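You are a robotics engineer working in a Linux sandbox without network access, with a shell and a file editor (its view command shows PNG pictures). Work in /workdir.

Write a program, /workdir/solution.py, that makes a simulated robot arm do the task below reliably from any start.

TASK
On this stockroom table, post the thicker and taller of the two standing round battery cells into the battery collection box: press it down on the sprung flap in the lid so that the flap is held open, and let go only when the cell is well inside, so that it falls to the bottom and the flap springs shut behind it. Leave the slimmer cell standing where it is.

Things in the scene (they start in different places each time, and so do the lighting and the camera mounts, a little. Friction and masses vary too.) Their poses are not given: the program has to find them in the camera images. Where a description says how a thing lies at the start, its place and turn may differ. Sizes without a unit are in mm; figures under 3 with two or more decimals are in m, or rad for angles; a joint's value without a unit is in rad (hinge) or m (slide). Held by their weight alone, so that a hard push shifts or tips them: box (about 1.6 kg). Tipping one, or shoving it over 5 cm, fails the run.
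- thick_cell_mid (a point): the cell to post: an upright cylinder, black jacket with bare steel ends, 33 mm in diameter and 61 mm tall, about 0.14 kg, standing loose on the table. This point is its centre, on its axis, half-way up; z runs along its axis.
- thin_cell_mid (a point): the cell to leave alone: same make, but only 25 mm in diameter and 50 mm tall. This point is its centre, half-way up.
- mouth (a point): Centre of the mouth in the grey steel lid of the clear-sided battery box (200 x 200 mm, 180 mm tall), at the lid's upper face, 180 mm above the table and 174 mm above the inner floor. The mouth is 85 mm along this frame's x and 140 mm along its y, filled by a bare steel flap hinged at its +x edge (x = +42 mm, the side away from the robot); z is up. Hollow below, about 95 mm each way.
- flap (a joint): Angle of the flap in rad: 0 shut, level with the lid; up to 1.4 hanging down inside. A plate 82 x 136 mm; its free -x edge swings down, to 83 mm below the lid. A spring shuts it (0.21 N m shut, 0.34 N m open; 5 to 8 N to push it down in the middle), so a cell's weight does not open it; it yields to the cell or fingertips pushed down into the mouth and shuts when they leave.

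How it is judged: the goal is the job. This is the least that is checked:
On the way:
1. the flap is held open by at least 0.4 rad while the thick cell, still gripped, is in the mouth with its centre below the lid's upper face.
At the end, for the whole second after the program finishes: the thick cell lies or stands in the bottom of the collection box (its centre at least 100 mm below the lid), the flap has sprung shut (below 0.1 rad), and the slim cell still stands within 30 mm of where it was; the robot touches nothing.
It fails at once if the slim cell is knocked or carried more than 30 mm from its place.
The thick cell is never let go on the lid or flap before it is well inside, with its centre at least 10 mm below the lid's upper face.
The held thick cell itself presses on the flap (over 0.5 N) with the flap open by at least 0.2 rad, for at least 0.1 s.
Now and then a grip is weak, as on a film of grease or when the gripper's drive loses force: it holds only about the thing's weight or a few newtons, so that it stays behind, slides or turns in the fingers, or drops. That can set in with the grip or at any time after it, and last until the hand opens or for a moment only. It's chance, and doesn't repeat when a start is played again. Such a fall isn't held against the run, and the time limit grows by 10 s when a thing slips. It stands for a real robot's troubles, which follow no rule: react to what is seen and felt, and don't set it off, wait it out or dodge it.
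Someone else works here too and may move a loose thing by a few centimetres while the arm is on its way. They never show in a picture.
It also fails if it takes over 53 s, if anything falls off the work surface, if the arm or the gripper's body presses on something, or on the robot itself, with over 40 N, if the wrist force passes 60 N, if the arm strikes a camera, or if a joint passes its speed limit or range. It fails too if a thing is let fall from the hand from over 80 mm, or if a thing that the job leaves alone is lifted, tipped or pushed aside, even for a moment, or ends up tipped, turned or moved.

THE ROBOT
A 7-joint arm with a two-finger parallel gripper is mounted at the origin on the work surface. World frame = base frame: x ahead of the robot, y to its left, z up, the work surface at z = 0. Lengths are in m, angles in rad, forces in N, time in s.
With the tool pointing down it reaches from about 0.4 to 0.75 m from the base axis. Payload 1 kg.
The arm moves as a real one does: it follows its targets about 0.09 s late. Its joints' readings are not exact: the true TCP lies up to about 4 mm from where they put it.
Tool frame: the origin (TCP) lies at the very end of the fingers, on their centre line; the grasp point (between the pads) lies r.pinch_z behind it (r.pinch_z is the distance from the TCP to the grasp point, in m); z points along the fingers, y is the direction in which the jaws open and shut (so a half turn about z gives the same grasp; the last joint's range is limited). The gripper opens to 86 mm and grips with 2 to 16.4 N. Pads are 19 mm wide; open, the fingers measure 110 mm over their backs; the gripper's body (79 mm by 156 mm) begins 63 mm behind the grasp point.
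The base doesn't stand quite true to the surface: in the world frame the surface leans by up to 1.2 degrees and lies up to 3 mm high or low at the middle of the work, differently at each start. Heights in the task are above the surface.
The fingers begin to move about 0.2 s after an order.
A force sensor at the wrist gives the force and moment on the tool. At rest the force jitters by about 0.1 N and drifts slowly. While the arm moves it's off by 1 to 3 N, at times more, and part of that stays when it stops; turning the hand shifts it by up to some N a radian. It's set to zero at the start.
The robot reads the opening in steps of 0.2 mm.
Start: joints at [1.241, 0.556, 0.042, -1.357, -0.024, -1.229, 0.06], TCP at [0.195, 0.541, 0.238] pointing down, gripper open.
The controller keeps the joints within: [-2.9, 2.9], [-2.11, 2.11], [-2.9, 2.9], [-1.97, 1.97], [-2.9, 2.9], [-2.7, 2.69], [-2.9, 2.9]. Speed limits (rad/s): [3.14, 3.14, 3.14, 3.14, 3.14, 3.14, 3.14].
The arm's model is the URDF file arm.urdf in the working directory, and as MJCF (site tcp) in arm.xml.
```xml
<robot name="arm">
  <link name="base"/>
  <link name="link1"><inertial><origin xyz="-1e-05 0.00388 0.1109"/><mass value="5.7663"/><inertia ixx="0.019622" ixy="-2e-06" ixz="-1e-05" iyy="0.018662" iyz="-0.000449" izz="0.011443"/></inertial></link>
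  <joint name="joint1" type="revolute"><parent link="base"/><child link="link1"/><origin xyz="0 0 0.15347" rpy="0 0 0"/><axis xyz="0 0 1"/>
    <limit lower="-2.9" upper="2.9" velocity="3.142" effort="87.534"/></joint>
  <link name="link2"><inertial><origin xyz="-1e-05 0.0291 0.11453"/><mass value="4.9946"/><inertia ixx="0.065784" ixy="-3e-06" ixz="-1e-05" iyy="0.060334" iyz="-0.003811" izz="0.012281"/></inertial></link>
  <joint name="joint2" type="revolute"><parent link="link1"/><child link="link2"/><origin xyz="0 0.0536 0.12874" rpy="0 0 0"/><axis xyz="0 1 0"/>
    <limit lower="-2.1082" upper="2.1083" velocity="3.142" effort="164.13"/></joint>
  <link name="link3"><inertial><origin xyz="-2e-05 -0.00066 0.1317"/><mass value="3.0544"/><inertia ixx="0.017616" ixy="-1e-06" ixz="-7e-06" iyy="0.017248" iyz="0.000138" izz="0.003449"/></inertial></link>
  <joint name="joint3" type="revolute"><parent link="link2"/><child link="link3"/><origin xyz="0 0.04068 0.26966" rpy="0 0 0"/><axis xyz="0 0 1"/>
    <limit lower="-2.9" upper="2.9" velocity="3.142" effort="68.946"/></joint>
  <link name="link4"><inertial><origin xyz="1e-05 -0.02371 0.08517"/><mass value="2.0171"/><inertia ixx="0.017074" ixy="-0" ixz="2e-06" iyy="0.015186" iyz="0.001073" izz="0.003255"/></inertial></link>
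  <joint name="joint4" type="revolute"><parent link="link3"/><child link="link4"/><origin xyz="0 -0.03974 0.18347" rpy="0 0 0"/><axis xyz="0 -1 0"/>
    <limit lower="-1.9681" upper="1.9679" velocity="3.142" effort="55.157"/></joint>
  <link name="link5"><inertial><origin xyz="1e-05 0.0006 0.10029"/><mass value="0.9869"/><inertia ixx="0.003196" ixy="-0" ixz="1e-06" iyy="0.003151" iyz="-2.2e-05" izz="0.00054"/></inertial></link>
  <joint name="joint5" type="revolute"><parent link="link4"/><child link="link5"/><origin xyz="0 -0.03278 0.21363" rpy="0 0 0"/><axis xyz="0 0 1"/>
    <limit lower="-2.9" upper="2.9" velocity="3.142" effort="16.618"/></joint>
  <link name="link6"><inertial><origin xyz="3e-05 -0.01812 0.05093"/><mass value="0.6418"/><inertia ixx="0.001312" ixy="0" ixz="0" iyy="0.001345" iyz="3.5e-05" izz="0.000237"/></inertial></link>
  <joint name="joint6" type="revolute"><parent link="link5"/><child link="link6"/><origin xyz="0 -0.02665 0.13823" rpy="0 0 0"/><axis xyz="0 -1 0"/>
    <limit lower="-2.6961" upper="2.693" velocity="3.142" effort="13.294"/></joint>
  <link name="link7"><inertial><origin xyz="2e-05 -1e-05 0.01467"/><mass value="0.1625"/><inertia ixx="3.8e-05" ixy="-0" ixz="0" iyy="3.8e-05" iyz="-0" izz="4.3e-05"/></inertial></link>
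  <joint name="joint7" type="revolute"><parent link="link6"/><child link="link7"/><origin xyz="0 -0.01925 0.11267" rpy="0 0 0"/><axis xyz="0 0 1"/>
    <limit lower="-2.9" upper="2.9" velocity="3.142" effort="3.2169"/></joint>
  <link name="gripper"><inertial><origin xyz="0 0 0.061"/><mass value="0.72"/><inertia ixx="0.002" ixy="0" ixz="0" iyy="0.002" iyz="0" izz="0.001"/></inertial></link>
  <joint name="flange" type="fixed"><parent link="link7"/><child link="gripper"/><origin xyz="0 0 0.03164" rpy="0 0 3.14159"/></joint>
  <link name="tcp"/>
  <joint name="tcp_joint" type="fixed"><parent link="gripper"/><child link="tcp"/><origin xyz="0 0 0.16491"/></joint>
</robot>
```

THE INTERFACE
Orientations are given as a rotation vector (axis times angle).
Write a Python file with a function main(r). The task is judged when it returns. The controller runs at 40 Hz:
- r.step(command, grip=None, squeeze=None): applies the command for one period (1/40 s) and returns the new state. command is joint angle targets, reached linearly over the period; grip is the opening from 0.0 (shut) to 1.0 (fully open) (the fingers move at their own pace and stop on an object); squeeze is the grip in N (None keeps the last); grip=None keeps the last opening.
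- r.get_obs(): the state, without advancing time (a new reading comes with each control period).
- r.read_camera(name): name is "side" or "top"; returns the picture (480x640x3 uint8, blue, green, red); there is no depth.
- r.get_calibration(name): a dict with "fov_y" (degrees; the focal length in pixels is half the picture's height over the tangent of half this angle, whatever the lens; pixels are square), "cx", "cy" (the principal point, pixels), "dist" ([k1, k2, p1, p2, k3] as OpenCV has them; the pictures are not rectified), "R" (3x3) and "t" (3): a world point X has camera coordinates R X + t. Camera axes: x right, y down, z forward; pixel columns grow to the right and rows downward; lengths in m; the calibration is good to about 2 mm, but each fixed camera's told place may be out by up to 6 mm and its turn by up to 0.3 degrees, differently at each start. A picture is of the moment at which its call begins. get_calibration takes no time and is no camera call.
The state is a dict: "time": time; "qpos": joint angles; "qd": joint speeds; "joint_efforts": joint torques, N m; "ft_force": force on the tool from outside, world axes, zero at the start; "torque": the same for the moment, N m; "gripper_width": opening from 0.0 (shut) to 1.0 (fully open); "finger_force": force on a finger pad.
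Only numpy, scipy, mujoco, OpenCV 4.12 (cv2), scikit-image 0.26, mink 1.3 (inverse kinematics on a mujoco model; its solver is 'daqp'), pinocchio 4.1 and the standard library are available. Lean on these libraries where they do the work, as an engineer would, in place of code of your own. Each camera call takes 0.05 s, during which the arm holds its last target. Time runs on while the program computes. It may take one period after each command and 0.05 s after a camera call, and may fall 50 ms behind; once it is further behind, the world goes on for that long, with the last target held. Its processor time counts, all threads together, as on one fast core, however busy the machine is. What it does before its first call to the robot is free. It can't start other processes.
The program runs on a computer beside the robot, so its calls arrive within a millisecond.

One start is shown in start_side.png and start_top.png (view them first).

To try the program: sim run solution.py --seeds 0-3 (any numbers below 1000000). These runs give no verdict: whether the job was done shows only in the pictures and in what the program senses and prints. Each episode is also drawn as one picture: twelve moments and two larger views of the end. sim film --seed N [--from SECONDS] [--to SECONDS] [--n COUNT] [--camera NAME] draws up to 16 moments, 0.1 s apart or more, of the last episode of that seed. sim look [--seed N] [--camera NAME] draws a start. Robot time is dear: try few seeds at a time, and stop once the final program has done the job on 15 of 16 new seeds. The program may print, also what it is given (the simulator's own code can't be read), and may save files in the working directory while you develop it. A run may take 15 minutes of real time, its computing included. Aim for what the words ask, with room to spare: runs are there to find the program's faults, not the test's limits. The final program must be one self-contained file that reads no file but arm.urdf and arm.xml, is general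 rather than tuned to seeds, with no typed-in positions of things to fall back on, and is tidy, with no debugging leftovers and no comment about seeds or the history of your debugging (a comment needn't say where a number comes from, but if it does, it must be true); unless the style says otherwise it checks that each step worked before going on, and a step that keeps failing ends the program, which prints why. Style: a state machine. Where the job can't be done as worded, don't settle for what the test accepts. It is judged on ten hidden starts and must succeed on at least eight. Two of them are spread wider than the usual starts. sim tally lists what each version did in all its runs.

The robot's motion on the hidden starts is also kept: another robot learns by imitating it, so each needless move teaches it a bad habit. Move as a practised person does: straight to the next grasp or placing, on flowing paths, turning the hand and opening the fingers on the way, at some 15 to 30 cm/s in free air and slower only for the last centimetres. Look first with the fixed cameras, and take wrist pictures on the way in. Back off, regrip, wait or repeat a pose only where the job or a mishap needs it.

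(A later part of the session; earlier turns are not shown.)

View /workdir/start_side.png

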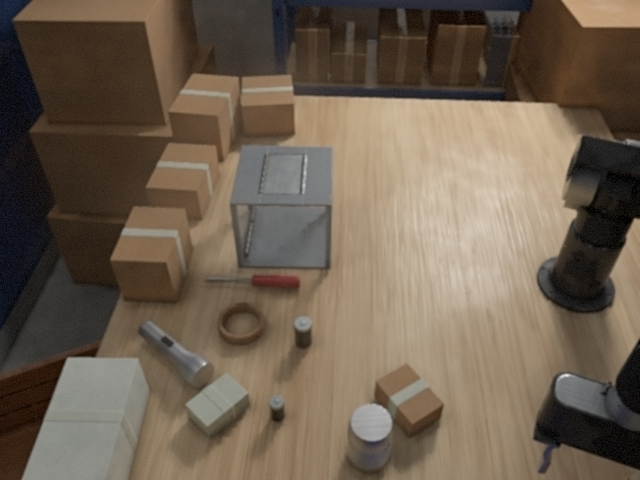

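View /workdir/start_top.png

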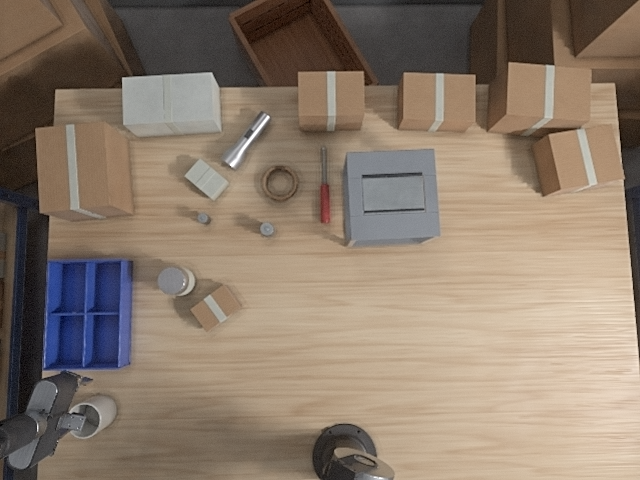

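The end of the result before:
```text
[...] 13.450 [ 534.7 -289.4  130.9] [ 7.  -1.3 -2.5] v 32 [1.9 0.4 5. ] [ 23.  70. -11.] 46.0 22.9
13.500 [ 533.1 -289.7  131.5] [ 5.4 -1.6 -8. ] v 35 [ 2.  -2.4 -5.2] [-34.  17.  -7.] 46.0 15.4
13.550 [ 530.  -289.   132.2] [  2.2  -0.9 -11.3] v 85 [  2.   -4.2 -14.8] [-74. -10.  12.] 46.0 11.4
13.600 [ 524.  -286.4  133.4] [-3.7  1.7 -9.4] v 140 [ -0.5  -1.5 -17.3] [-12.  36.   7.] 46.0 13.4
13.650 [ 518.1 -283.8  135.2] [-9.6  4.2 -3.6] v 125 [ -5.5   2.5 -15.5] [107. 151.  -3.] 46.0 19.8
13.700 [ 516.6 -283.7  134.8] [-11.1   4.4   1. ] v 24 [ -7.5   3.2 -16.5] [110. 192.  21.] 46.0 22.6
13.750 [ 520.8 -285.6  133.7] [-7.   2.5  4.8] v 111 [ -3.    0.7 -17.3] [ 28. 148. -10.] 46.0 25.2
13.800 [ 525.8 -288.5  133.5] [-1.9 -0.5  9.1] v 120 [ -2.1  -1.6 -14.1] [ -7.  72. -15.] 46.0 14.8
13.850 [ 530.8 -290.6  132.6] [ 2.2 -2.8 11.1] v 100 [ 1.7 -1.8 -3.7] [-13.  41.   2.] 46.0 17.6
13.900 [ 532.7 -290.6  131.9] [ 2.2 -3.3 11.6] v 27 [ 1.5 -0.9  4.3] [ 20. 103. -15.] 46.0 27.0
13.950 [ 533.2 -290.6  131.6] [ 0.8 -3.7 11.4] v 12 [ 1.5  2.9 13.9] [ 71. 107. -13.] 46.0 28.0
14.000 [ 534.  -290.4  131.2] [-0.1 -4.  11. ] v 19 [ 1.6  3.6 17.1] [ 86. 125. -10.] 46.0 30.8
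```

```bash
cd /workdir && cat dev/lg.py; ls data | tr '\n' ' '; cat last.txt | head -90
```

```text
import sys,pickle; sys.path.insert(0,'/workdir')
import solution as S; from solution import *

np.set_printoptions(precision=1,suppress=True,linewidth=200)
K=Kinematics()
def ld(tag):
    cal,log,pics=pickle.load(open(f'/workdir/data/{tag}.pkl','rb'))
    sc=Scene({n:Picture(n,Camera(cal[n]),im) for n,im,o in pics[:2]},K.balls(log[0][0]))
    return sc,log,pics
def show(tag,t0,t1,k=1):
    sc,log,pics=ld(tag); print(tag,sc.cell*1e3,sc.mouth*1e3); prev=None
    for i,(q,g,o) in enumerate(log):
        p=K.pose(o['qpos']); c=K.pose(q)
        v=0 if prev is None else np.linalg.norm(p[:3]-prev[0][:3])/(o['time']-prev[1]); prev=(p,o['time'])
        if t0<=o['time']<=t1 and i%k==0:
            R=np.column_stack([heading(p[3]),heading(p[3]+np.pi/2),UP])
            print(f"{o['time']:.3f}",p[:3]*1e3,(p-c)[:3]*1e3,f'v {v*1e3:.0f}',o['ft_force']@R,(o['torque']@R*100).round(0),f"{o['gripper_width']*86:.1f} {o['finger_force']:.1f}")
if __name__=='__main__': show(sys.argv[1],float(sys.argv[2]),float(sys.argv[3]),int(sys.argv[4]))
a_0.pkl a_1.pkl a_10.pkl a_11.pkl a_12.pkl a_13.pkl a_14.pkl a_15.pkl a_2.pkl a_3.pkl a_4.pkl a_5.pkl a_6.pkl a_7.pkl a_8.pkl a_9.pkl b_4.pkl b_5.pkl b_6.pkl b_7.pkl c_4.pkl c_5.pkl c_6.pkl c_7.pkl d_4.pkl d_5.pkl d_6.pkl d_7.pkl e_5.pkl e_6.pkl e_7.pkl e_8.pkl ex.pkl f_10.pkl f_7.pkl f_8.pkl f_9.pkl s0.pkl s1.pkl s10.pkl s11.pkl s12.pkl s13.pkl s14.pkl s15.pkl s2.pkl s3.pkl s4.pkl s5.pkl s6.pkl s7.pkl s8.pkl s9.pkl seed 7: ran (10.67 s, 0.64 s of it while the program computed)
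  peaks (forces smoothed over 0.04 s; joint_speed as a share of its limit): {'wrist_N': 3.69, 'joint_speed': 0.7}
  printed:
    fault {'kind': 'drop', 'state': 'carry', 'after': 1.2, 'hide': 1}
      0.00 reach [193.9 540.2 231.5   1.2   0.    0. ] [499.  250.3  30.4] [0. 0. 1.]
      2.85 grip [499.  250.3  38.9   1.2   0.    0. ] [499.  250.3  30.4] [0. 0. 1.]
      3.27 carry [499.  250.3  38.9   1.2   0.    0. ] [499.  250.3  30.4] [0. 0. 1.]
      fault on 4.5 [516.2 150.3 244.8]
    5.0 s: the cell slipped out of the fingers
      4.95 search [540.6 -21.6 247.7   0.1  -0.   -0. ] [499.  250.3  30.4] [0. 0. 1.]
      7.87 reach [ 360.2 -215.9  271.7   -0.     0.     0. ] [525.2  39.5  30.9] [0. 0. 1.]
    Stopped: the hand cannot get at the cell without striking something.
    key 19677243
seed 8: ran (26.72 s, 0.6 s of it while the program computed)
  peaks (forces smoothed over 0.04 s; joint_speed as a share of its limit): {'wrist_N': 8.3, 'joint_speed': 0.75}; upsets: ['thick_cell was moved 16 mm at 1.9 s']
  printed:
    fault {'kind': 'drop', 'state': 'press', 'after': 0.5, 'hide': 1}
      0.00 reach [192.4 537.  228.8   1.2   0.    0. ] [552.3 215.6  29.3] [0. 0. 1.]
      3.67 grip [561.3 229.5  37.8   1.7   0.    0. ] [561.3 229.5  29.3] [0. 0. 1.]
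      4.09 carry [561.3 229.5  37.8   1.7   0.    0. ] [561.3 229.5  29.3] [0. 0. 1.]
      6.09 press [ 631.7 -114.1  246.9    0.3    0.     0. ] [561.3 229.5  29.3] [0. 0. 1.]
      fault on 6.59 [ 632.8 -112.7  229.5]
    7.1 s: the cell slipped out of the fingers
      7.07 search [ 632.8 -113.8  164.4    0.3   -0.     0. ] [561.3 229.5  29.3] [0. 0. 1.]
      11.30 reach [ 327.1 -263.4  270.9   -0.2    0.     0. ] [ 562.9 -123.1  196.4] [0.8 0.6 0. ]
      13.32 grip [ 560.5 -124.9  192.4    0.6    0.    -0.5] [ 562.9 -123.1  196.4] [0.8 0.6 0. ]
      13.75 set_down [ 560.5 -124.9  192.4    0.6    0.    -0.5] [ 562.9 -123.1  196.4] [0.8 0.6 0. ]
      20.15 grip [408.9 -96.   38.6   1.3   0.    0. ] [408.9 -95.9  30.1] [0. 0. 1.]
      20.62 carry [408.9 -96.   38.6   1.3   0.    0. ] [408.9 -95.9  30.1] [0. 0. 1.]
      22.25 press [ 631.7 -114.1  246.9    0.3    0.     0. ] [408.9 -95.9  30.1] [0. 0. 1.]
      23.88 release [ 640.4 -111.7  119.9    0.3    0.     0. ] [408.9 -95.9  30.1] [0. 0. 1.]
      24.25 withdraw [ 640.4 -111.7  119.9    0.3    0.     0. ] [408.9 -95.9  30.1] [0. 0. 1.]
      25.38 check [ 645.2 -110.4  214.9    0.3    0.     0. ] [408.9 -95.9  30.1] [0. 0. 1.]
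    Done: the cell is in the box and the flap has shut.
    key 19704091
seed 9: ran (16.62 s, 0.12 s of it while the program computed)
  peaks (forces smoothed over 0.04 s; joint_speed as a share of its limit): {'wrist_N': 19.3, 'joint_speed': 0.36}; upsets: ['thick_cell was moved 22 mm at 1.5 s']
  printed:
    fault {'set': {'POST_DEPTH': 0.067, 'RELEASE_X': -0.016, 'EXIT_X': -0.018}}
      0.00 reach [193.9 541.2 238.2   1.2   0.    0. ] [399.  268.8  25.3] [0. 0. 1.]
      2.75 grip [380.5 258.6  33.8   0.7   0.    0. ] [380.5 258.6  25.3] [0. 0. 1.]
      3.17 carry [380.5 258.6  33.8   0.7   0.    0. ] [380.5 258.6  25.3] [0. 0. 1.]
      5.95 press [ 514.2 -291.6  243.2    0.2    0.     0. ] [380.5 258.6  25.3] [0. 0. 1.]
      7.65 release [ 509.3 -292.8  109.2    0.2    0.     0. ] [380.5 258.6  25.3] [0. 0. 1.]
      8.03 withdraw [ 509.3 -292.8  109.2    0.2    0.     0. ] [380.5 258.6  25.3] [0. 0. 1.]
    8.5 s: the fingers caught on the flap
      8.53 poke [ 507.4 -293.3  164.5    0.2    0.     0. ] [380.5 258.6  25.3] [0. 0. 1.]
      9.95 withdraw [ 534.5 -286.3  120.2    0.2    0.     0. ] [380.5 258.6  25.3] [0. 0. 1.]
    10.2 s: the fingers caught on the flap
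      10.25 poke [ 527.7 -288.1  146.     0.2    0.     0. ] [380.5 258.6  25.3] [0. 0. 1.]
      11.03 withdraw [ 534.5 -286.3  120.2    0.2    0.     0. ] [380.5 258.6  25.3] [0. 0. 1.]
    11.3 s: the fingers caught on the flap
      11.32 poke [ 527.7 -288.1  146.     0.2    0.     0. ] [380.5 258.6  25.3] [0. 0. 1.]
      12.10 withdraw [ 534.5 -286.3  120.2    0.2    0.     0. ] [380.5 258.6  25.3] [0. 0. 1.]
    12.4 s: the fingers caught on the flap
      12.40 poke [ 527.7 -288.1  146.     0.2    0.     0. ] [380.5 258.6  25.3] [0. 0. 1.]
      13.18 withdraw [ 534.5 -286.3  120.2    0.2    0.     0. ] [380.5 258.6  25.3] [0. 0. 1.]
    13.5 s: the fingers caught on the flap
      13.47 poke [ 527.7 -288.1  146.     0.2    0.     0. ] [380.5 258.6  25.3] [0. 0. 1.]
      14.25 withdraw [ 534.5 -286.3  120.2    0.2    0.     0. ] [380.5 258.6  25.3] [0. 0. 1.]
    14.6 s: the fingers caught on the flap
      14.55 poke [ 527.7 -288.1  146.     0.2    0.     0. ] [380.5 258.6  25.3] [0. 0. 1.]
    Stopped: 6 tries at 'withdraw' were not enough; last, the fingers caught on the flap.
    key 19690659
seed 10: ran (50.75 s, 1.57 s of it while the program computed)
  peaks (forces smoothed over 0.04 s; joint_speed as a share of its limit): {'wrist_N': 38.02, 'joint_speed': 0.54}
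  printed:
    fault {'kind': 'drop', 'state': 'press', 'after': 0.62, 'hide': 1}
      0.00 reach [193.4 540.4 231.6   1.2   0.    0. ] [467.4 278.9  27.8] [0. 0. 1.]
      2.72 grip [467.4 278.9  36.3   0.9   0.    0. ] [467.4 278.9  27.8] [0. 0. 1.]
      3.14 carry [467.4 278.9  36.3   0.9   0.    0. ] [467.4 278.9  27.8] [0. 0. 1.]
      5.62 press [ 622.6 -185.3  242.8   -0.3    0.     0. ] [467.4 278.9  27.8] [0. 0. 1.]
      fault on 6.24 [ 623.  -184.4  211.4]
    6.7 s: the cell slides up in the fingers and does not open the flap
      6.69 set_down [ 626.2 -186.5  150.3   -0.3    0.     0. ] [467.4 278.9  27.8] [0. 0. 1.]
    6.7 s: the cell slipped out of the fingers
      6.72 search [ 626.6 -186.7  148.1   -0.3    0.     0. ] [467.4 278.9  27.8] [0. 0. 1.]
      11.04 reach [ 295.8 -298.2  266.8   -0.3    0.     0. ] [ 624.3 -176.4  192.3] [-0.9  0.4  0. ]
      13.32 grip [ 621.5 -175.3  188.3   -0.4    0.    -0.5] [ 624.3 -176.4  192.3] [-0.9  0.4  0. ]
      13.75 set_down [ 621.5 -175.3  188.3   -0.4    0.    -0.5] [ 624.3 -176.4  192.3] [-0.9  0.4  0. ]
    14.2 s: the cell slipped out of the fingers
      14.20 search [ 625.3 -176.4  245.5   -0.4    0.    -0.5] [ 624.3 -176.4  192.3] [-0.9  0.4  0. ]
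      17.57 reach [ 300.1 -293.9  266.8   -0.3    0.     0. ] [ 625.8 -160.7  192.3] [-0.9  0.4  0. ]
      19.86 grip [ 623.  -159.7  188.3   -0.4    0.    -0.5] [ 625.8 -160.7  192.3] [-0.9  0.4  0. ]
    20.8 s: the fingers shut to 35 mm, not on the thick cell
      20.81 search [ 623.  -159.7  188.3   -0.4    0.    -0.5] [ 625.8 -160.7  192.3] [-0.9  0.4  0. ]
      24.57 reach [ 307.1 -286.6  266.8   -0.2    0.     0. ] [ 633.6 -148.3  192.3] [-0.8  0.5  0. ]
      26.88 grip [ 631.1 -146.7  188.3   -0.6    0.    -0.5] [ 633.6 -148.3  192.3] [-0.8  0.5  0. ]
    27.8 s: the fingers shut to 36 mm, not on the thick cell
      27.83 search [ 631.1 -146.7  188.3   -0.6    0.    -0.5] [ 633.6 -148.3  192.3] [-0.8  0.5  0. ]
```

```bash
cd /workdir && python3 dev/lg.py f_8 23.6 25.5 2; python3 dev/lg.py f_10 5.8 7.3 1; python3 dev/lg.py f_10 13.2 14.4 2;  python3 dev/lg.py f_10 19.8 20.9 2
```

```text
f_8 [552.3 215.6  29.3] [ 642.3 -111.2  179.9]
23.625 [ 637.2 -112.3  139.3] [-2.4 -0.3  6.9] v 102 [-4.2  3.5  0.7] [-2. 75. -4.] 32.8 16.4
23.675 [ 637.8 -111.9  134.1] [-2.5 -0.1  5.8] v 105 [-4.1  3.6  0.9] [-1. 86. -4.] 32.8 16.4
23.725 [ 638.1 -111.5  129.2] [-2.2  0.2  4.1] v 96 [-4.5  3.8  0.3] [-1. 82. -3.] 32.8 16.4
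23.775 [ 639.1 -111.4  125.3] [-1.3  0.3  2.7] v 74 [-3.5  3.4  0.3] [-2. 76. -4.] 32.8 16.4
23.825 [ 639.3 -111.3  122.7] [-1.1  0.4  1.6] v 47 [-3.9  3.2  0.2] [-1. 78. -4.] 32.8 16.4
23.875 [ 639.5 -111.4  120.9] [-0.9  0.4  0.7] v 31 [-4.5  3.3  0.2] [ 1. 78. -4.] 32.8 16.4
23.925 [ 639.7 -111.5  120. ] [-0.7  0.2  0. ] v 16 [-4.3  3.6  0.4] [ 2. 78. -3.] 32.8 16.4
23.975 [ 639.8 -111.5  119.7] [-0.5  0.2 -0.3] v 5 [-4.4  3.7  0.6] [ 4. 79. -4.] 32.8 16.4
24.025 [ 639.9 -111.5  119.6] [-0.4  0.2 -0.3] v 2 [-4.5  3.8  0.5] [ 5. 82. -4.] 32.8 16.4
24.075 [ 640.2 -111.5  119.5] [-0.2  0.2 -0.4] v 6 [-4.3  3.6  0.6] [ 5. 78. -4.] 32.8 16.4
24.125 [ 642.5 -110.9  120. ] [2.1 0.9 0.1] v 43 [-3.3  4.8  4.6] [ 26.  63. -15.] 36.7 2.3
24.175 [ 641.  -109.   120.4] [0.7 2.7 0.4] v 46 [-5.9  7.4  4.8] [63. 77. -9.] 42.5 2.3
24.225 [ 642.1 -108.   119.7] [ 1.7  3.8 -0.3] v 38 [-3.2  6.8  4.5] [48. 46. -7.] 44.7 2.3
24.275 [ 642.2 -107.8  119.5] [ 1.7  3.9 -0.4] v 11 [-2.8  7.3  4.4] [61. 46. -8.] 45.4 2.2
24.325 [ 641.4 -108.4  120.1] [-0.2  2.9 -0.2] v 14 [-4.9  8.1  4.4] [ 76.  70. -10.] 45.8 2.3
24.375 [ 642.1 -108.9  119.9] [-1.8  1.8 -1.5] v 18 [-3.1  7.   4.9] [53. 45. -8.] 45.8 2.3
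24.425 [ 641.5 -109.1  120.4] [-3.6  1.3 -3.3] v 29 [-3.9  6.8  4.2] [ 45.  58. -10.] 46.0 2.2
24.475 [ 640.9 -109.3  121.2] [-4.3  1.1 -6.3] v 12 [-4.8  6.2  2.5] [ 47.  85. -14.] 46.0 2.3
24.525 [ 640.8 -109.7  122. ] [ -4.4   0.7 -10.7] v 26 [-4.8  5.7  1. ] [ 37.  90. -15.] 46.0 2.2
24.575 [ 640.2 -110.7  124.3] [ -5.   -0.3 -14.8] v 57 [-5.9  5.4  0.4] [ 31. 101. -11.] 46.0 2.2
24.625 [ 640.3 -111.9  127.5] [ -4.9  -1.5 -18.8] v 77 [-4.8  4.6  0.2] [10. 92. -6.] 46.0 2.1
24.675 [ 639.9 -112.9  133.3] [ -5.2  -2.5 -20.5] v 133 [-5.7  3.7 -0.1] [  3. 101.  -5.] 46.0 1.9
24.725 [ 641.  -113.4  142. ] [ -4.2  -3.  -19.3] v 190 [-5.7  3.7  0.7] [ 6. 94. -5.] 46.0 1.8
24.775 [ 643.2 -113.6  151.9] [ -1.9  -3.1 -16.9] v 203 [-6.2  3.2  3. ] [ 1. 80. -4.] 46.0 1.8
24.825 [ 645.7 -113.2  161.2] [  0.5  -2.8 -15.1] v 187 [-3.7  2.9  4. ] [-1. 49. -6.] 46.0 1.7
24.875 [ 646.9 -112.9  169.6] [  1.7  -2.5 -14.2] v 164 [-2.3  3.   4.7] [-4. 40. -5.] 46.0 1.6
24.925 [ 646.5 -113.   177.2] [  1.3  -2.6 -14.1] v 151 [-3.6  3.3  3.9] [-6. 50. -4.] 46.0 1.5
24.975 [ 647.7 -112.6  184.3] [  2.5  -2.2 -13.9] v 148 [0.5 3.2 0.5] [-3. -7. -6.] 46.0 0.0
25.025 [ 648.6 -111.6  191. ] [  3.4  -1.1 -13.2] v 133 [0.8 3.2 0.8] [-5. -5. -4.] 46.0 0.0
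25.075 [ 648.2 -110.3  197.5] [  3.    0.1 -11.4] v 131 [0.1 4.1 0.4] [ 1. -1. -4.] 46.0 0.0
25.125 [ 648.2 -110.3  203.6] [ 3.   0.2 -8.6] v 117 [0.  3.4 0.7] [-0. -4. -4.] 46.0 0.0
25.175 [ 647.6 -110.8  208.5] [ 2.4 -0.4 -5.5] v 93 [-0.6  3.7  1.1] [-1. -1. -4.] 46.0 0.0
25.225 [ 647.3 -111.2  211.9] [ 2.1 -0.7 -2.9] v 59 [-0.4  3.5  1.5] [-3. -1. -4.] 46.0 0.0
25.275 [ 646.9 -110.8  213.6] [ 1.7 -0.4 -1.3] v 29 [0.1 3.5 1.5] [-2. -1. -4.] 46.0 0.0
25.325 [ 646.5 -110.2  214. ] [ 1.3  0.2 -0.9] v 13 [-0.   3.7  0.9] [-0. -2. -4.] 46.0 0.0
25.375 [ 646.  -110.2  213.8] [ 0.8  0.2 -1.1] v 11 [-0.2  3.6  0.8] [-1. -1. -4.] 46.0 0.0
f_10 [467.4 278.9  27.8] [ 633.1 -188.8  175.8]
5.817 [ 618.5 -184.4  241.6] [-4.   0.7  1.7] v 81 [ 1.7  0.2 -0.7] [-15.  -4.  -1.] 32.8 16.4
5.842 [ 619.3 -185.4  241.3] [-3.3 -0.2  2.5] v 53 [ 1.7  0.5 -0.6] [-13.  -3.  -1.] 32.8 16.4
5.867 [ 620.  -185.8  240.8] [-2.6 -0.5  3.4] v 38 [ 2.   1.2 -0.8] [-10.  -5.  -1.] 32.8 16.4
5.892 [ 620.5 -185.6  240.2] [-2.1 -0.3  4.4] v 32 [ 2.2  1.5 -0.4] [-7. -7. -0.] 32.8 16.4
5.917 [ 620.6 -184.9  239.4] [-2.1  0.4  5.3] v 43 [ 1.1  1.8 -0.3] [-5.  4. -0.] 32.8 16.4
5.942 [ 621.  -184.2  238.5] [-1.6  1.1  6.4] v 48 [ 0.   1.8 -0.6] [-5. 14. -1.] 32.8 16.4
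5.967 [ 622.5 -183.9  237.7] [-0.2  1.4  7.8] v 68 [ 0.1  2.3 -0.1] [-2.  7. -0.] 32.8 16.4
5.992 [ 624.3 -183.8  236.9] [1.7 1.5 9.3] v 81 [1.8 2.5 0.1] [ -0. -10.  -1.] 32.8 16.4
6.017 [ 625.3 -183.8  235.8] [ 2.6  1.5 10.5] v 58 [2.2 2.4 0.4] [ -0. -10.  -0.] 32.8 16.4
6.042 [ 625.2 -183.7  234.2] [ 2.6  1.6 11.3] v 66 [1.5 2.6 0.8] [-2. -2. -0.] 32.8 16.4
6.067 [ 624.8 -183.7  231.9] [ 2.2  1.6 11.6] v 92 [0.7 1.8 0.5] [-3.  3. -1.] 32.8 16.4
6.092 [ 624.5 -183.8  229.2] [ 1.8  1.5 11.3] v 109 [1.1 1.8 0.1] [-3.  2. -1.] 32.8 16.4
6.117 [ 624.3 -184.   226.2] [ 1.6  1.3 10.8] v 122 [ 1.3  1.4 -0.8] [-4.  0. -0.] 32.8 16.4
6.142 [ 623.9 -184.1  223. ] [ 1.3  1.2 10.2] v 127 [ 1.4  1.3 -1.2] [-4.  0. -0.] 32.8 16.4
6.167 [ 623.5 -184.2  219.9] [0.9 1.1 9.6] v 124 [ 1.5  1.  -1.1] [-5.  1. -1.] 32.8 16.4
6.192 [ 623.2 -184.2  216.9] [0.5 1.1 9.1] v 121 [ 0.9  0.7 -1.3] [-5.  2. -0.] 32.8 16.4
6.217 [ 623.  -184.3  214.1] [0.4 1.  8.8] v 112 [ 0.9  1.  -1.2] [-4.  2. -1.] 32.8 16.4
6.242 [ 623.  -184.4  211.4] [0.3 0.9 8.6] v 108 [ 1.2  1.4 -1. ] [-4.  1. -1.] 32.8 16.4
6.267 [ 622.9 -184.4  209.2] [0.3 0.9 8.9] v 87 [0.5 1.6 3.9] [ 5. 20. -2.] 32.8 16.4
6.292 [ 623.  -184.5  207.6] [0.4 0.8 9.7] v 67 [-0.   1.7  4.4] [ 9. 26. -1.] 32.8 16.4
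6.317 [ 623.2 -184.6  206. ] [ 0.5  0.7 10.7] v 62 [-0.   2.2  4.9] [12. 31.  1.] 32.8 16.4
6.342 [ 623.4 -184.7  204.2] [ 0.8  0.7 11.4] v 72 [-0.4  2.7  5.9] [13. 38.  1.] 32.8 16.4
6.367 [ 623.7 -184.7  202. ] [ 1.1  0.6 11.7] v 89 [-0.5  2.4  5.7] [14. 32.  0.] 32.8 16.4
6.392 [ 624.  -184.8  199.4] [ 1.4  0.5 11.6] v 105 [0.1 2.2 6. ] [13. 18.  1.] 32.8 16.4
6.417 [ 624.6 -185.   196.8] [ 1.9  0.3 11.5] v 107 [0.9 2.4 5.5] [10.  5.  0.] 32.8 16.4
6.442 [ 624.7 -185.3  194.2] [ 2.   0.  11.4] v 105 [0.7 1.7 6.1] [ 4.  9. -0.] 32.8 16.4
6.467 [ 624.4 -185.5  191.4] [ 1.7 -0.2 11.1] v 113 [1.2 1.5 1.9] [-4.  1.  0.] 34.1 0.0
6.492 [ 623.9 -185.5  188.1] [ 1.3 -0.2 10.3] v 133 [1.  1.4 0.7] [-5.  2. -1.] 36.3 0.0
6.517 [ 623.5 -185.5  184.6] [ 0.8 -0.2  9.3] v 140 [1.7 1.6 0.4] [-5.  1. -1.] 37.6 0.0
6.542 [ 623.1 -185.4  181.3] [ 0.4 -0.   8.5] v 136 [1.4 2.  0.2] [-4.  1. -0.] 38.4 0.0
6.567 [ 622.4 -185.3  178.7] [-0.3  0.1  8.4] v 105 [-0.1  2.1  4.2] [ 8. 23. -4.] 38.8 2.4
6.592 [ 622.6 -185.2  176.8] [-0.4  0.2  9. ] v 77 [-0.4  2.5  5.1] [ 4. 26. -3.] 39.2 2.5
6.617 [ 622.7 -185.5  175.2] [-0.7  0.1  9.9] v 66 [-0.9  1.6  6. ] [-9. 35. -3.] 38.0 2.6
6.642 [ 623.1 -185.8  173.3] [-0.8 -0.1 10.5] v 77 [-0.2  2.1  5.9] [-4. 31. -1.] 35.5 2.7
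6.667 [ 623.6 -186.   171.2] [-0.7 -0.1 10.9] v 87 [-0.   1.3  6.2] [-4. 28.  0.] 32.2 2.7
6.692 [ 624.2 -186.4  168.8] [-0.6 -0.3 11. ] v 100 [0.4 1.3 6.4] [-4. 22. -1.] 28.3 2.8
6.717 [ 624.9 -186.6  166.4] [-0.4 -0.4 11. ] v 102 [0.6 2.1 7.1] [-1. 18. -1.] 24.2 3.0
6.742 [ 625.2 -186.8  164.7] [-0.5 -0.4 11.7] v 70 [-0.4  3.1 21. ] [35. 83. -6.] 19.7 6.4
6.767 [ 626.4 -187.1  164.6] [ 0.3 -0.6 13.7] v 50 [-0.7  3.2 21.1] [ 31. 105.  -4.] 15.4 8.0
6.792 [ 627.4 -187.5  164.6] [ 1.1 -1.  15.2] v 44 [-1.3  3.  23.3] [ 31. 112.  -5.] 10.9 7.7
6.817 [ 628.5 -188.   164.5] [ 2.  -1.4 16. ] v 48 [-1.6  3.4 30.2] [ 33. 152.  -3.] 6.6 7.3
6.842 [ 629.5 -188.6  164.3] [ 2.9 -1.9 16.2] v 45 [-1.7  3.7 35.9] [ 39. 181.  -2.] 3.9 6.3
6.867 [ 630.1 -189.   164.3] [ 3.5 -2.3 16.2] v 30 [-1.9  3.8 37.3] [ 43. 187.  -2.] 2.3 5.9
6.892 [ 630.5 -189.3  164.2] [ 3.8 -2.6 16.2] v 18 [-2.   4.1 38.2] [ 46. 195.  -2.] 1.4 5.7
6.917 [ 630.7 -189.5  164.2] [ 4.  -2.9 16.2] v 13 [-1.9  4.1 39. ] [ 47. 205.  -1.] 1.0 5.7
6.942 [ 630.8 -189.8  164.1] [ 4.2 -3.1 16.1] v 12 [-2.   3.6 38.4] [ 34. 195.  -8.] 2.1 6.3
6.967 [ 631.2 -190.6  164.1] [ 4.6 -3.9 16. ] v 35 [-1.1  2.  36.2] [ 10. 173.  -7.] 4.9 6.6
6.992 [ 631.5 -191.7  164. ] [ 4.9 -5.  15.9] v 46 [-0.6  1.4 35.5] [ -6. 159.  -7.] 8.2 6.8
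7.017 [ 631.7 -193.   163.7] [ 5.  -6.3 15.7] v 54 [ 0.4  0.5 34. ] [-20. 139.  -8.] 12.1 7.1
7.042 [ 631.7 -194.5  163.5] [ 5.1 -7.9 15.5] v 62 [ 1.4 -0.3 31.7] [-37. 114.  -9.] 16.4 7.5
7.067 [ 631.6 -196.2  163.2] [ 4.9 -9.6 15.1] v 68 [ 1.8 -2.1 27.2] [-62.  86. -11.] 20.7 7.9
7.092 [ 631.5 -198.   162.7] [  4.8 -11.4  14.7] v 75 [ 2.5 -3.6 26. ] [-85.  63. -14.] 25.2 8.7
7.117 [ 631.3 -199.8  162.2] [  4.7 -13.1  14.1] v 72 [ 3.6 -5.  23.4] [-104.   38.  -15.] 29.6 8.5
7.142 [ 631.3 -201.4  161.6] [  4.7 -14.7  13.5] v 69 [ 4.7 -6.5 16.5] [-126.   -1.  -17.] 34.1 7.3
7.167 [ 631.  -202.7  160.4] [  4.4 -16.   12.3] v 72 [ 4.8 -7.6 14.2] [-133.  -43.  -21.] 38.6 5.8
7.192 [ 630.1 -202.3  158.5] [  3.4 -15.7  10.2] v 83 [ 3.9 -5.7 10.9] [-97. -40. -10.] 43.1 3.8
7.217 [ 628.6 -201.2  156.3] [  1.9 -14.6   7.6] v 117 [ 2.9 -4.8 10.1] [-83. -29. -12.] 47.8 4.4
7.242 [ 628.3 -200.7  155.2] [  1.6 -14.1   5.9] v 51 [ 4.6 -6.4 15.3] [-94.  -2. -25.] 52.3 10.0
7.267 [ 628.5 -200.   155.3] [  1.8 -13.3   5.3] v 33 [ 3.4 -6.1 13.1] [-103.   10.  -11.] 56.8 7.1
7.292 [ 628.2 -199.   155.6] [  1.6 -12.3   4.5] v 42 [ 2.  -4.6 11.9] [-87.   9. -12.] 59.7 6.4
f_10 [467.4 278.9  27.8] [ 633.1 -188.8  175.8]
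13.200 [ 621.4 -175.2  204.6] [-0.1  0.1  9. ] v 108 [1.3 1.6 0.7] [-4. 30. -1.] 64.0 0.0
13.250 [ 621.6 -175.3  199.6] [0.1 0.1 7.5] v 98 [2.3 1.9 0.6] [-4. 27. -2.] 64.0 0.0
13.300 [ 621.4 -175.3  194.8] [-0.   0.   5.2] v 94 [2.2 1.3 1. ] [-7. 26. -3.] 64.0 0.1
13.350 [ 621.  -175.3  190.9] [-0.4  0.   2.3] v 72 [1.6 1.4 0.5] [-8. 27. -3.] 64.0 0.1
13.400 [ 620.8 -175.3  188.5] [-0.6  0.1  0.1] v 40 [1.6 1.6 0.4] [-8. 29. -3.] 64.0 0.1
13.500 [ 621.3 -175.4  188.2] [-0.2 -0.  -0.2] v 6 [1.8 1.9 0.8] [-2. 29.  0.] 64.0 0.0
13.550 [ 621.6 -175.6  188.6] [ 0.1 -0.2  0.2] v 9 [1.8 1.6 1.4] [-9. 28. -5.] 62.6 0.2
13.600 [ 621.5 -176.1  188.5] [ 0.  -0.7  0.2] v 11 [2.  1.1 1.2] [-10.  26.  -4.] 56.6 0.2
13.650 [ 621.3 -176.3  188.4] [-0.2 -0.9  0.1] v 3 [1.9 1.1 1. ] [-9. 25. -4.] 48.6 0.2
13.700 [ 621.1 -176.1  188.2] [-0.4 -0.7 -0.1] v 8 [1.7 1.5 1. ] [-8. 26. -4.] 39.8 0.1
13.750 [ 621.1 -175.9  188.1] [-0.4 -0.5 -0.2] v 5 [1.5 1.8 1.6] [-5. 26. -0.] 34.5 15.8
13.800 [ 621.2 -175.8  188.1] [-0.6 -0.4 -0.4] v 2 [1.5 1.2 2.1] [-10.  23.  -6.] 34.5 15.8
13.850 [ 621.5 -175.6  188.1] [-1.9  0.3 -1.8] v 9 [1.6 1.1 2. ] [-11.  22.  -5.] 34.5 15.8
13.900 [ 622.  -175.3  188.1] [-3.   1.1 -5.1] v 13 [1.9 1.5 2.8] [-11.  10.  -5.] 34.5 15.8
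13.950 [ 621.  -174.7  187.1] [ -4.4   1.7 -11.8] v 28 [0.7 0.9 0.8] [-15.  25.   4.] 33.0 10.2
14.000 [ 620.9 -174.3  187.6] [ -4.5   2.2 -19. ] v 21 [ 2.2  2.4 -1.8] [ 2. 35. -1.] 33.0 9.4
14.050 [ 620.2 -174.3  191.8] [ -5.1   2.1 -23.6] v 111 [ 1.1  1.8 -2.5] [-1. 43.  1.] 33.0 9.3
14.100 [ 621.  -175.   200.8] [ -4.3   1.5 -23.4] v 200 [ 1.9  1.3 -1. ] [-2. 37. -1.] 33.0 9.3
14.150 [ 622.5 -175.7  211.4] [ -2.8   0.7 -20.5] v 214 [ 2.2  1.4 -0. ] [-2. 28.  0.] 32.6 9.3
14.200 [ 623.8 -176.3  221.8] [ -1.5   0.1 -15.9] v 205 [1.8 1.4 1.3] [-2. 26.  0.] 20.7 0.0
14.250 [ 624.1 -176.7  230. ] [ -1.2  -0.3 -12.4] v 150 [2.2 1.6 1.2] [-1. 26. -1.] 7.4 0.0
14.300 [ 624.  -176.8  235.7] [-1.3 -0.3 -9.4] v 101 [1.7 2.2 1.4] [-1. 26. -1.] 2.5 0.0
14.350 [ 623.9 -176.7  239.7] [-1.4 -0.2 -5.8] v 75 [1.5 1.8 1. ] [-2. 28. -0.] 1.0 0.0
14.400 [ 624.4 -176.6  242.6] [-0.9 -0.2 -2.9] v 53 [1.4 1.7 1.2] [-2. 26. -0.] 0.4 0.0
f_10 [467.4 278.9  27.8] [ 633.1 -188.8  175.8]
19.833 [ 622.8 -159.5  194.8] [-0.2  0.2  5.2] v 94 [1.9 1.7 1.5] [-8. 27. -3.] 64.0 0.2
19.883 [ 622.4 -159.5  190.9] [-0.5  0.1  2.3] v 72 [2.3 1.3 0.6] [-8. 28. -3.] 64.0 0.2
19.933 [ 622.2 -159.5  188.5] [-0.7  0.2  0.1] v 41 [1.9 1.4 0.3] [-7. 30. -2.] 64.0 0.1
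20.033 [ 622.7 -159.6  188.2] [-0.2  0.  -0.2] v 7 [1.8 1.4 0.7] [-2. 29. -0.] 64.0 0.0
20.083 [ 623.1 -159.8  188.6] [ 0.1 -0.2  0.2] v 9 [1.6 1.4 0.9] [-7. 27. -3.] 62.6 0.2
20.133 [ 623.  -160.3  188.5] [ 0.  -0.7  0.2] v 12 [1.9 1.3 0.8] [-9. 26. -4.] 56.6 0.2
20.183 [ 622.7 -160.6  188.4] [-0.3 -0.9  0. ] v 8 [1.9 1.2 1. ] [-10.  25.  -4.] 48.6 0.2
20.233 [ 622.5 -160.4  188.2] [-0.5 -0.7 -0.1] v 9 [1.7 1.4 1.1] [-8. 27. -3.] 39.8 0.1
20.283 [ 622.7 -160.   188.1] [-0.3 -0.4 -0.2] v 12 [1.8 1.7 1.5] [-7. 23. -3.] 34.7 15.8
20.333 [ 622.9 -159.8  188.1] [-0.1 -0.2 -0.3] v 5 [1.4 1.4 2.5] [-10.  20.  -5.] 34.7 15.8
20.383 [ 623.1 -159.8  188. ] [ 0.1 -0.1 -0.3] v 4 [1.3 1.4 2.7] [-9. 18. -5.] 34.7 15.8
20.433 [ 623.3 -159.7  188. ] [ 0.4 -0.1 -0.3] v 4 [1.1 1.2 3.4] [-9. 15. -5.] 34.7 15.8
20.483 [ 623.3 -159.7  187.8] [ 0.4 -0.  -0.5] v 5 [1.3 1.2 3.4] [-11.  15.  -5.] 34.7 15.8
20.533 [ 623.2 -159.7  187.5] [ 0.3 -0.1 -0.9] v 7 [1.5 1.3 3.2] [-9. 13. -4.] 34.7 15.8
20.583 [ 623.1 -159.7  187.2] [ 0.2 -0.1 -1.1] v 5 [1.3 1.2 3.4] [-9. 11. -4.] 34.7 15.8
20.633 [ 623.1 -159.7  187. ] [ 0.2 -0.1 -1.3] v 3 [1.4 1.2 3.4] [-10.  12.  -3.] 34.7 15.8
20.683 [ 623.  -159.7  186.7] [ 0.1 -0.1 -1.6] v 6 [1.2 1.3 3.4] [-9. 11. -2.] 34.7 15.8
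20.733 [ 623.  -159.7  186.6] [ 0.  -0.1 -1.8] v 3 [1.6 1.2 3.1] [-9.  8. -3.] 34.7 15.8
20.783 [ 623.  -159.8  186.8] [ 0.1 -0.1 -1.5] v 8 [2.  1.4 2.7] [-7.  6. -2.] 34.7 15.7
20.833 [ 623.2 -159.7  187.4] [ 0.2 -0.1 -0.9] v 12 [1.9 1.3 2.9] [-7.  5. -2.] 34.7 15.8
20.883 [ 623.3 -159.7  187.8] [ 0.4 -0.1 -0.5] v 7 [2.1 1.3 3. ] [-6.  4. -2.] 34.7 15.8
```

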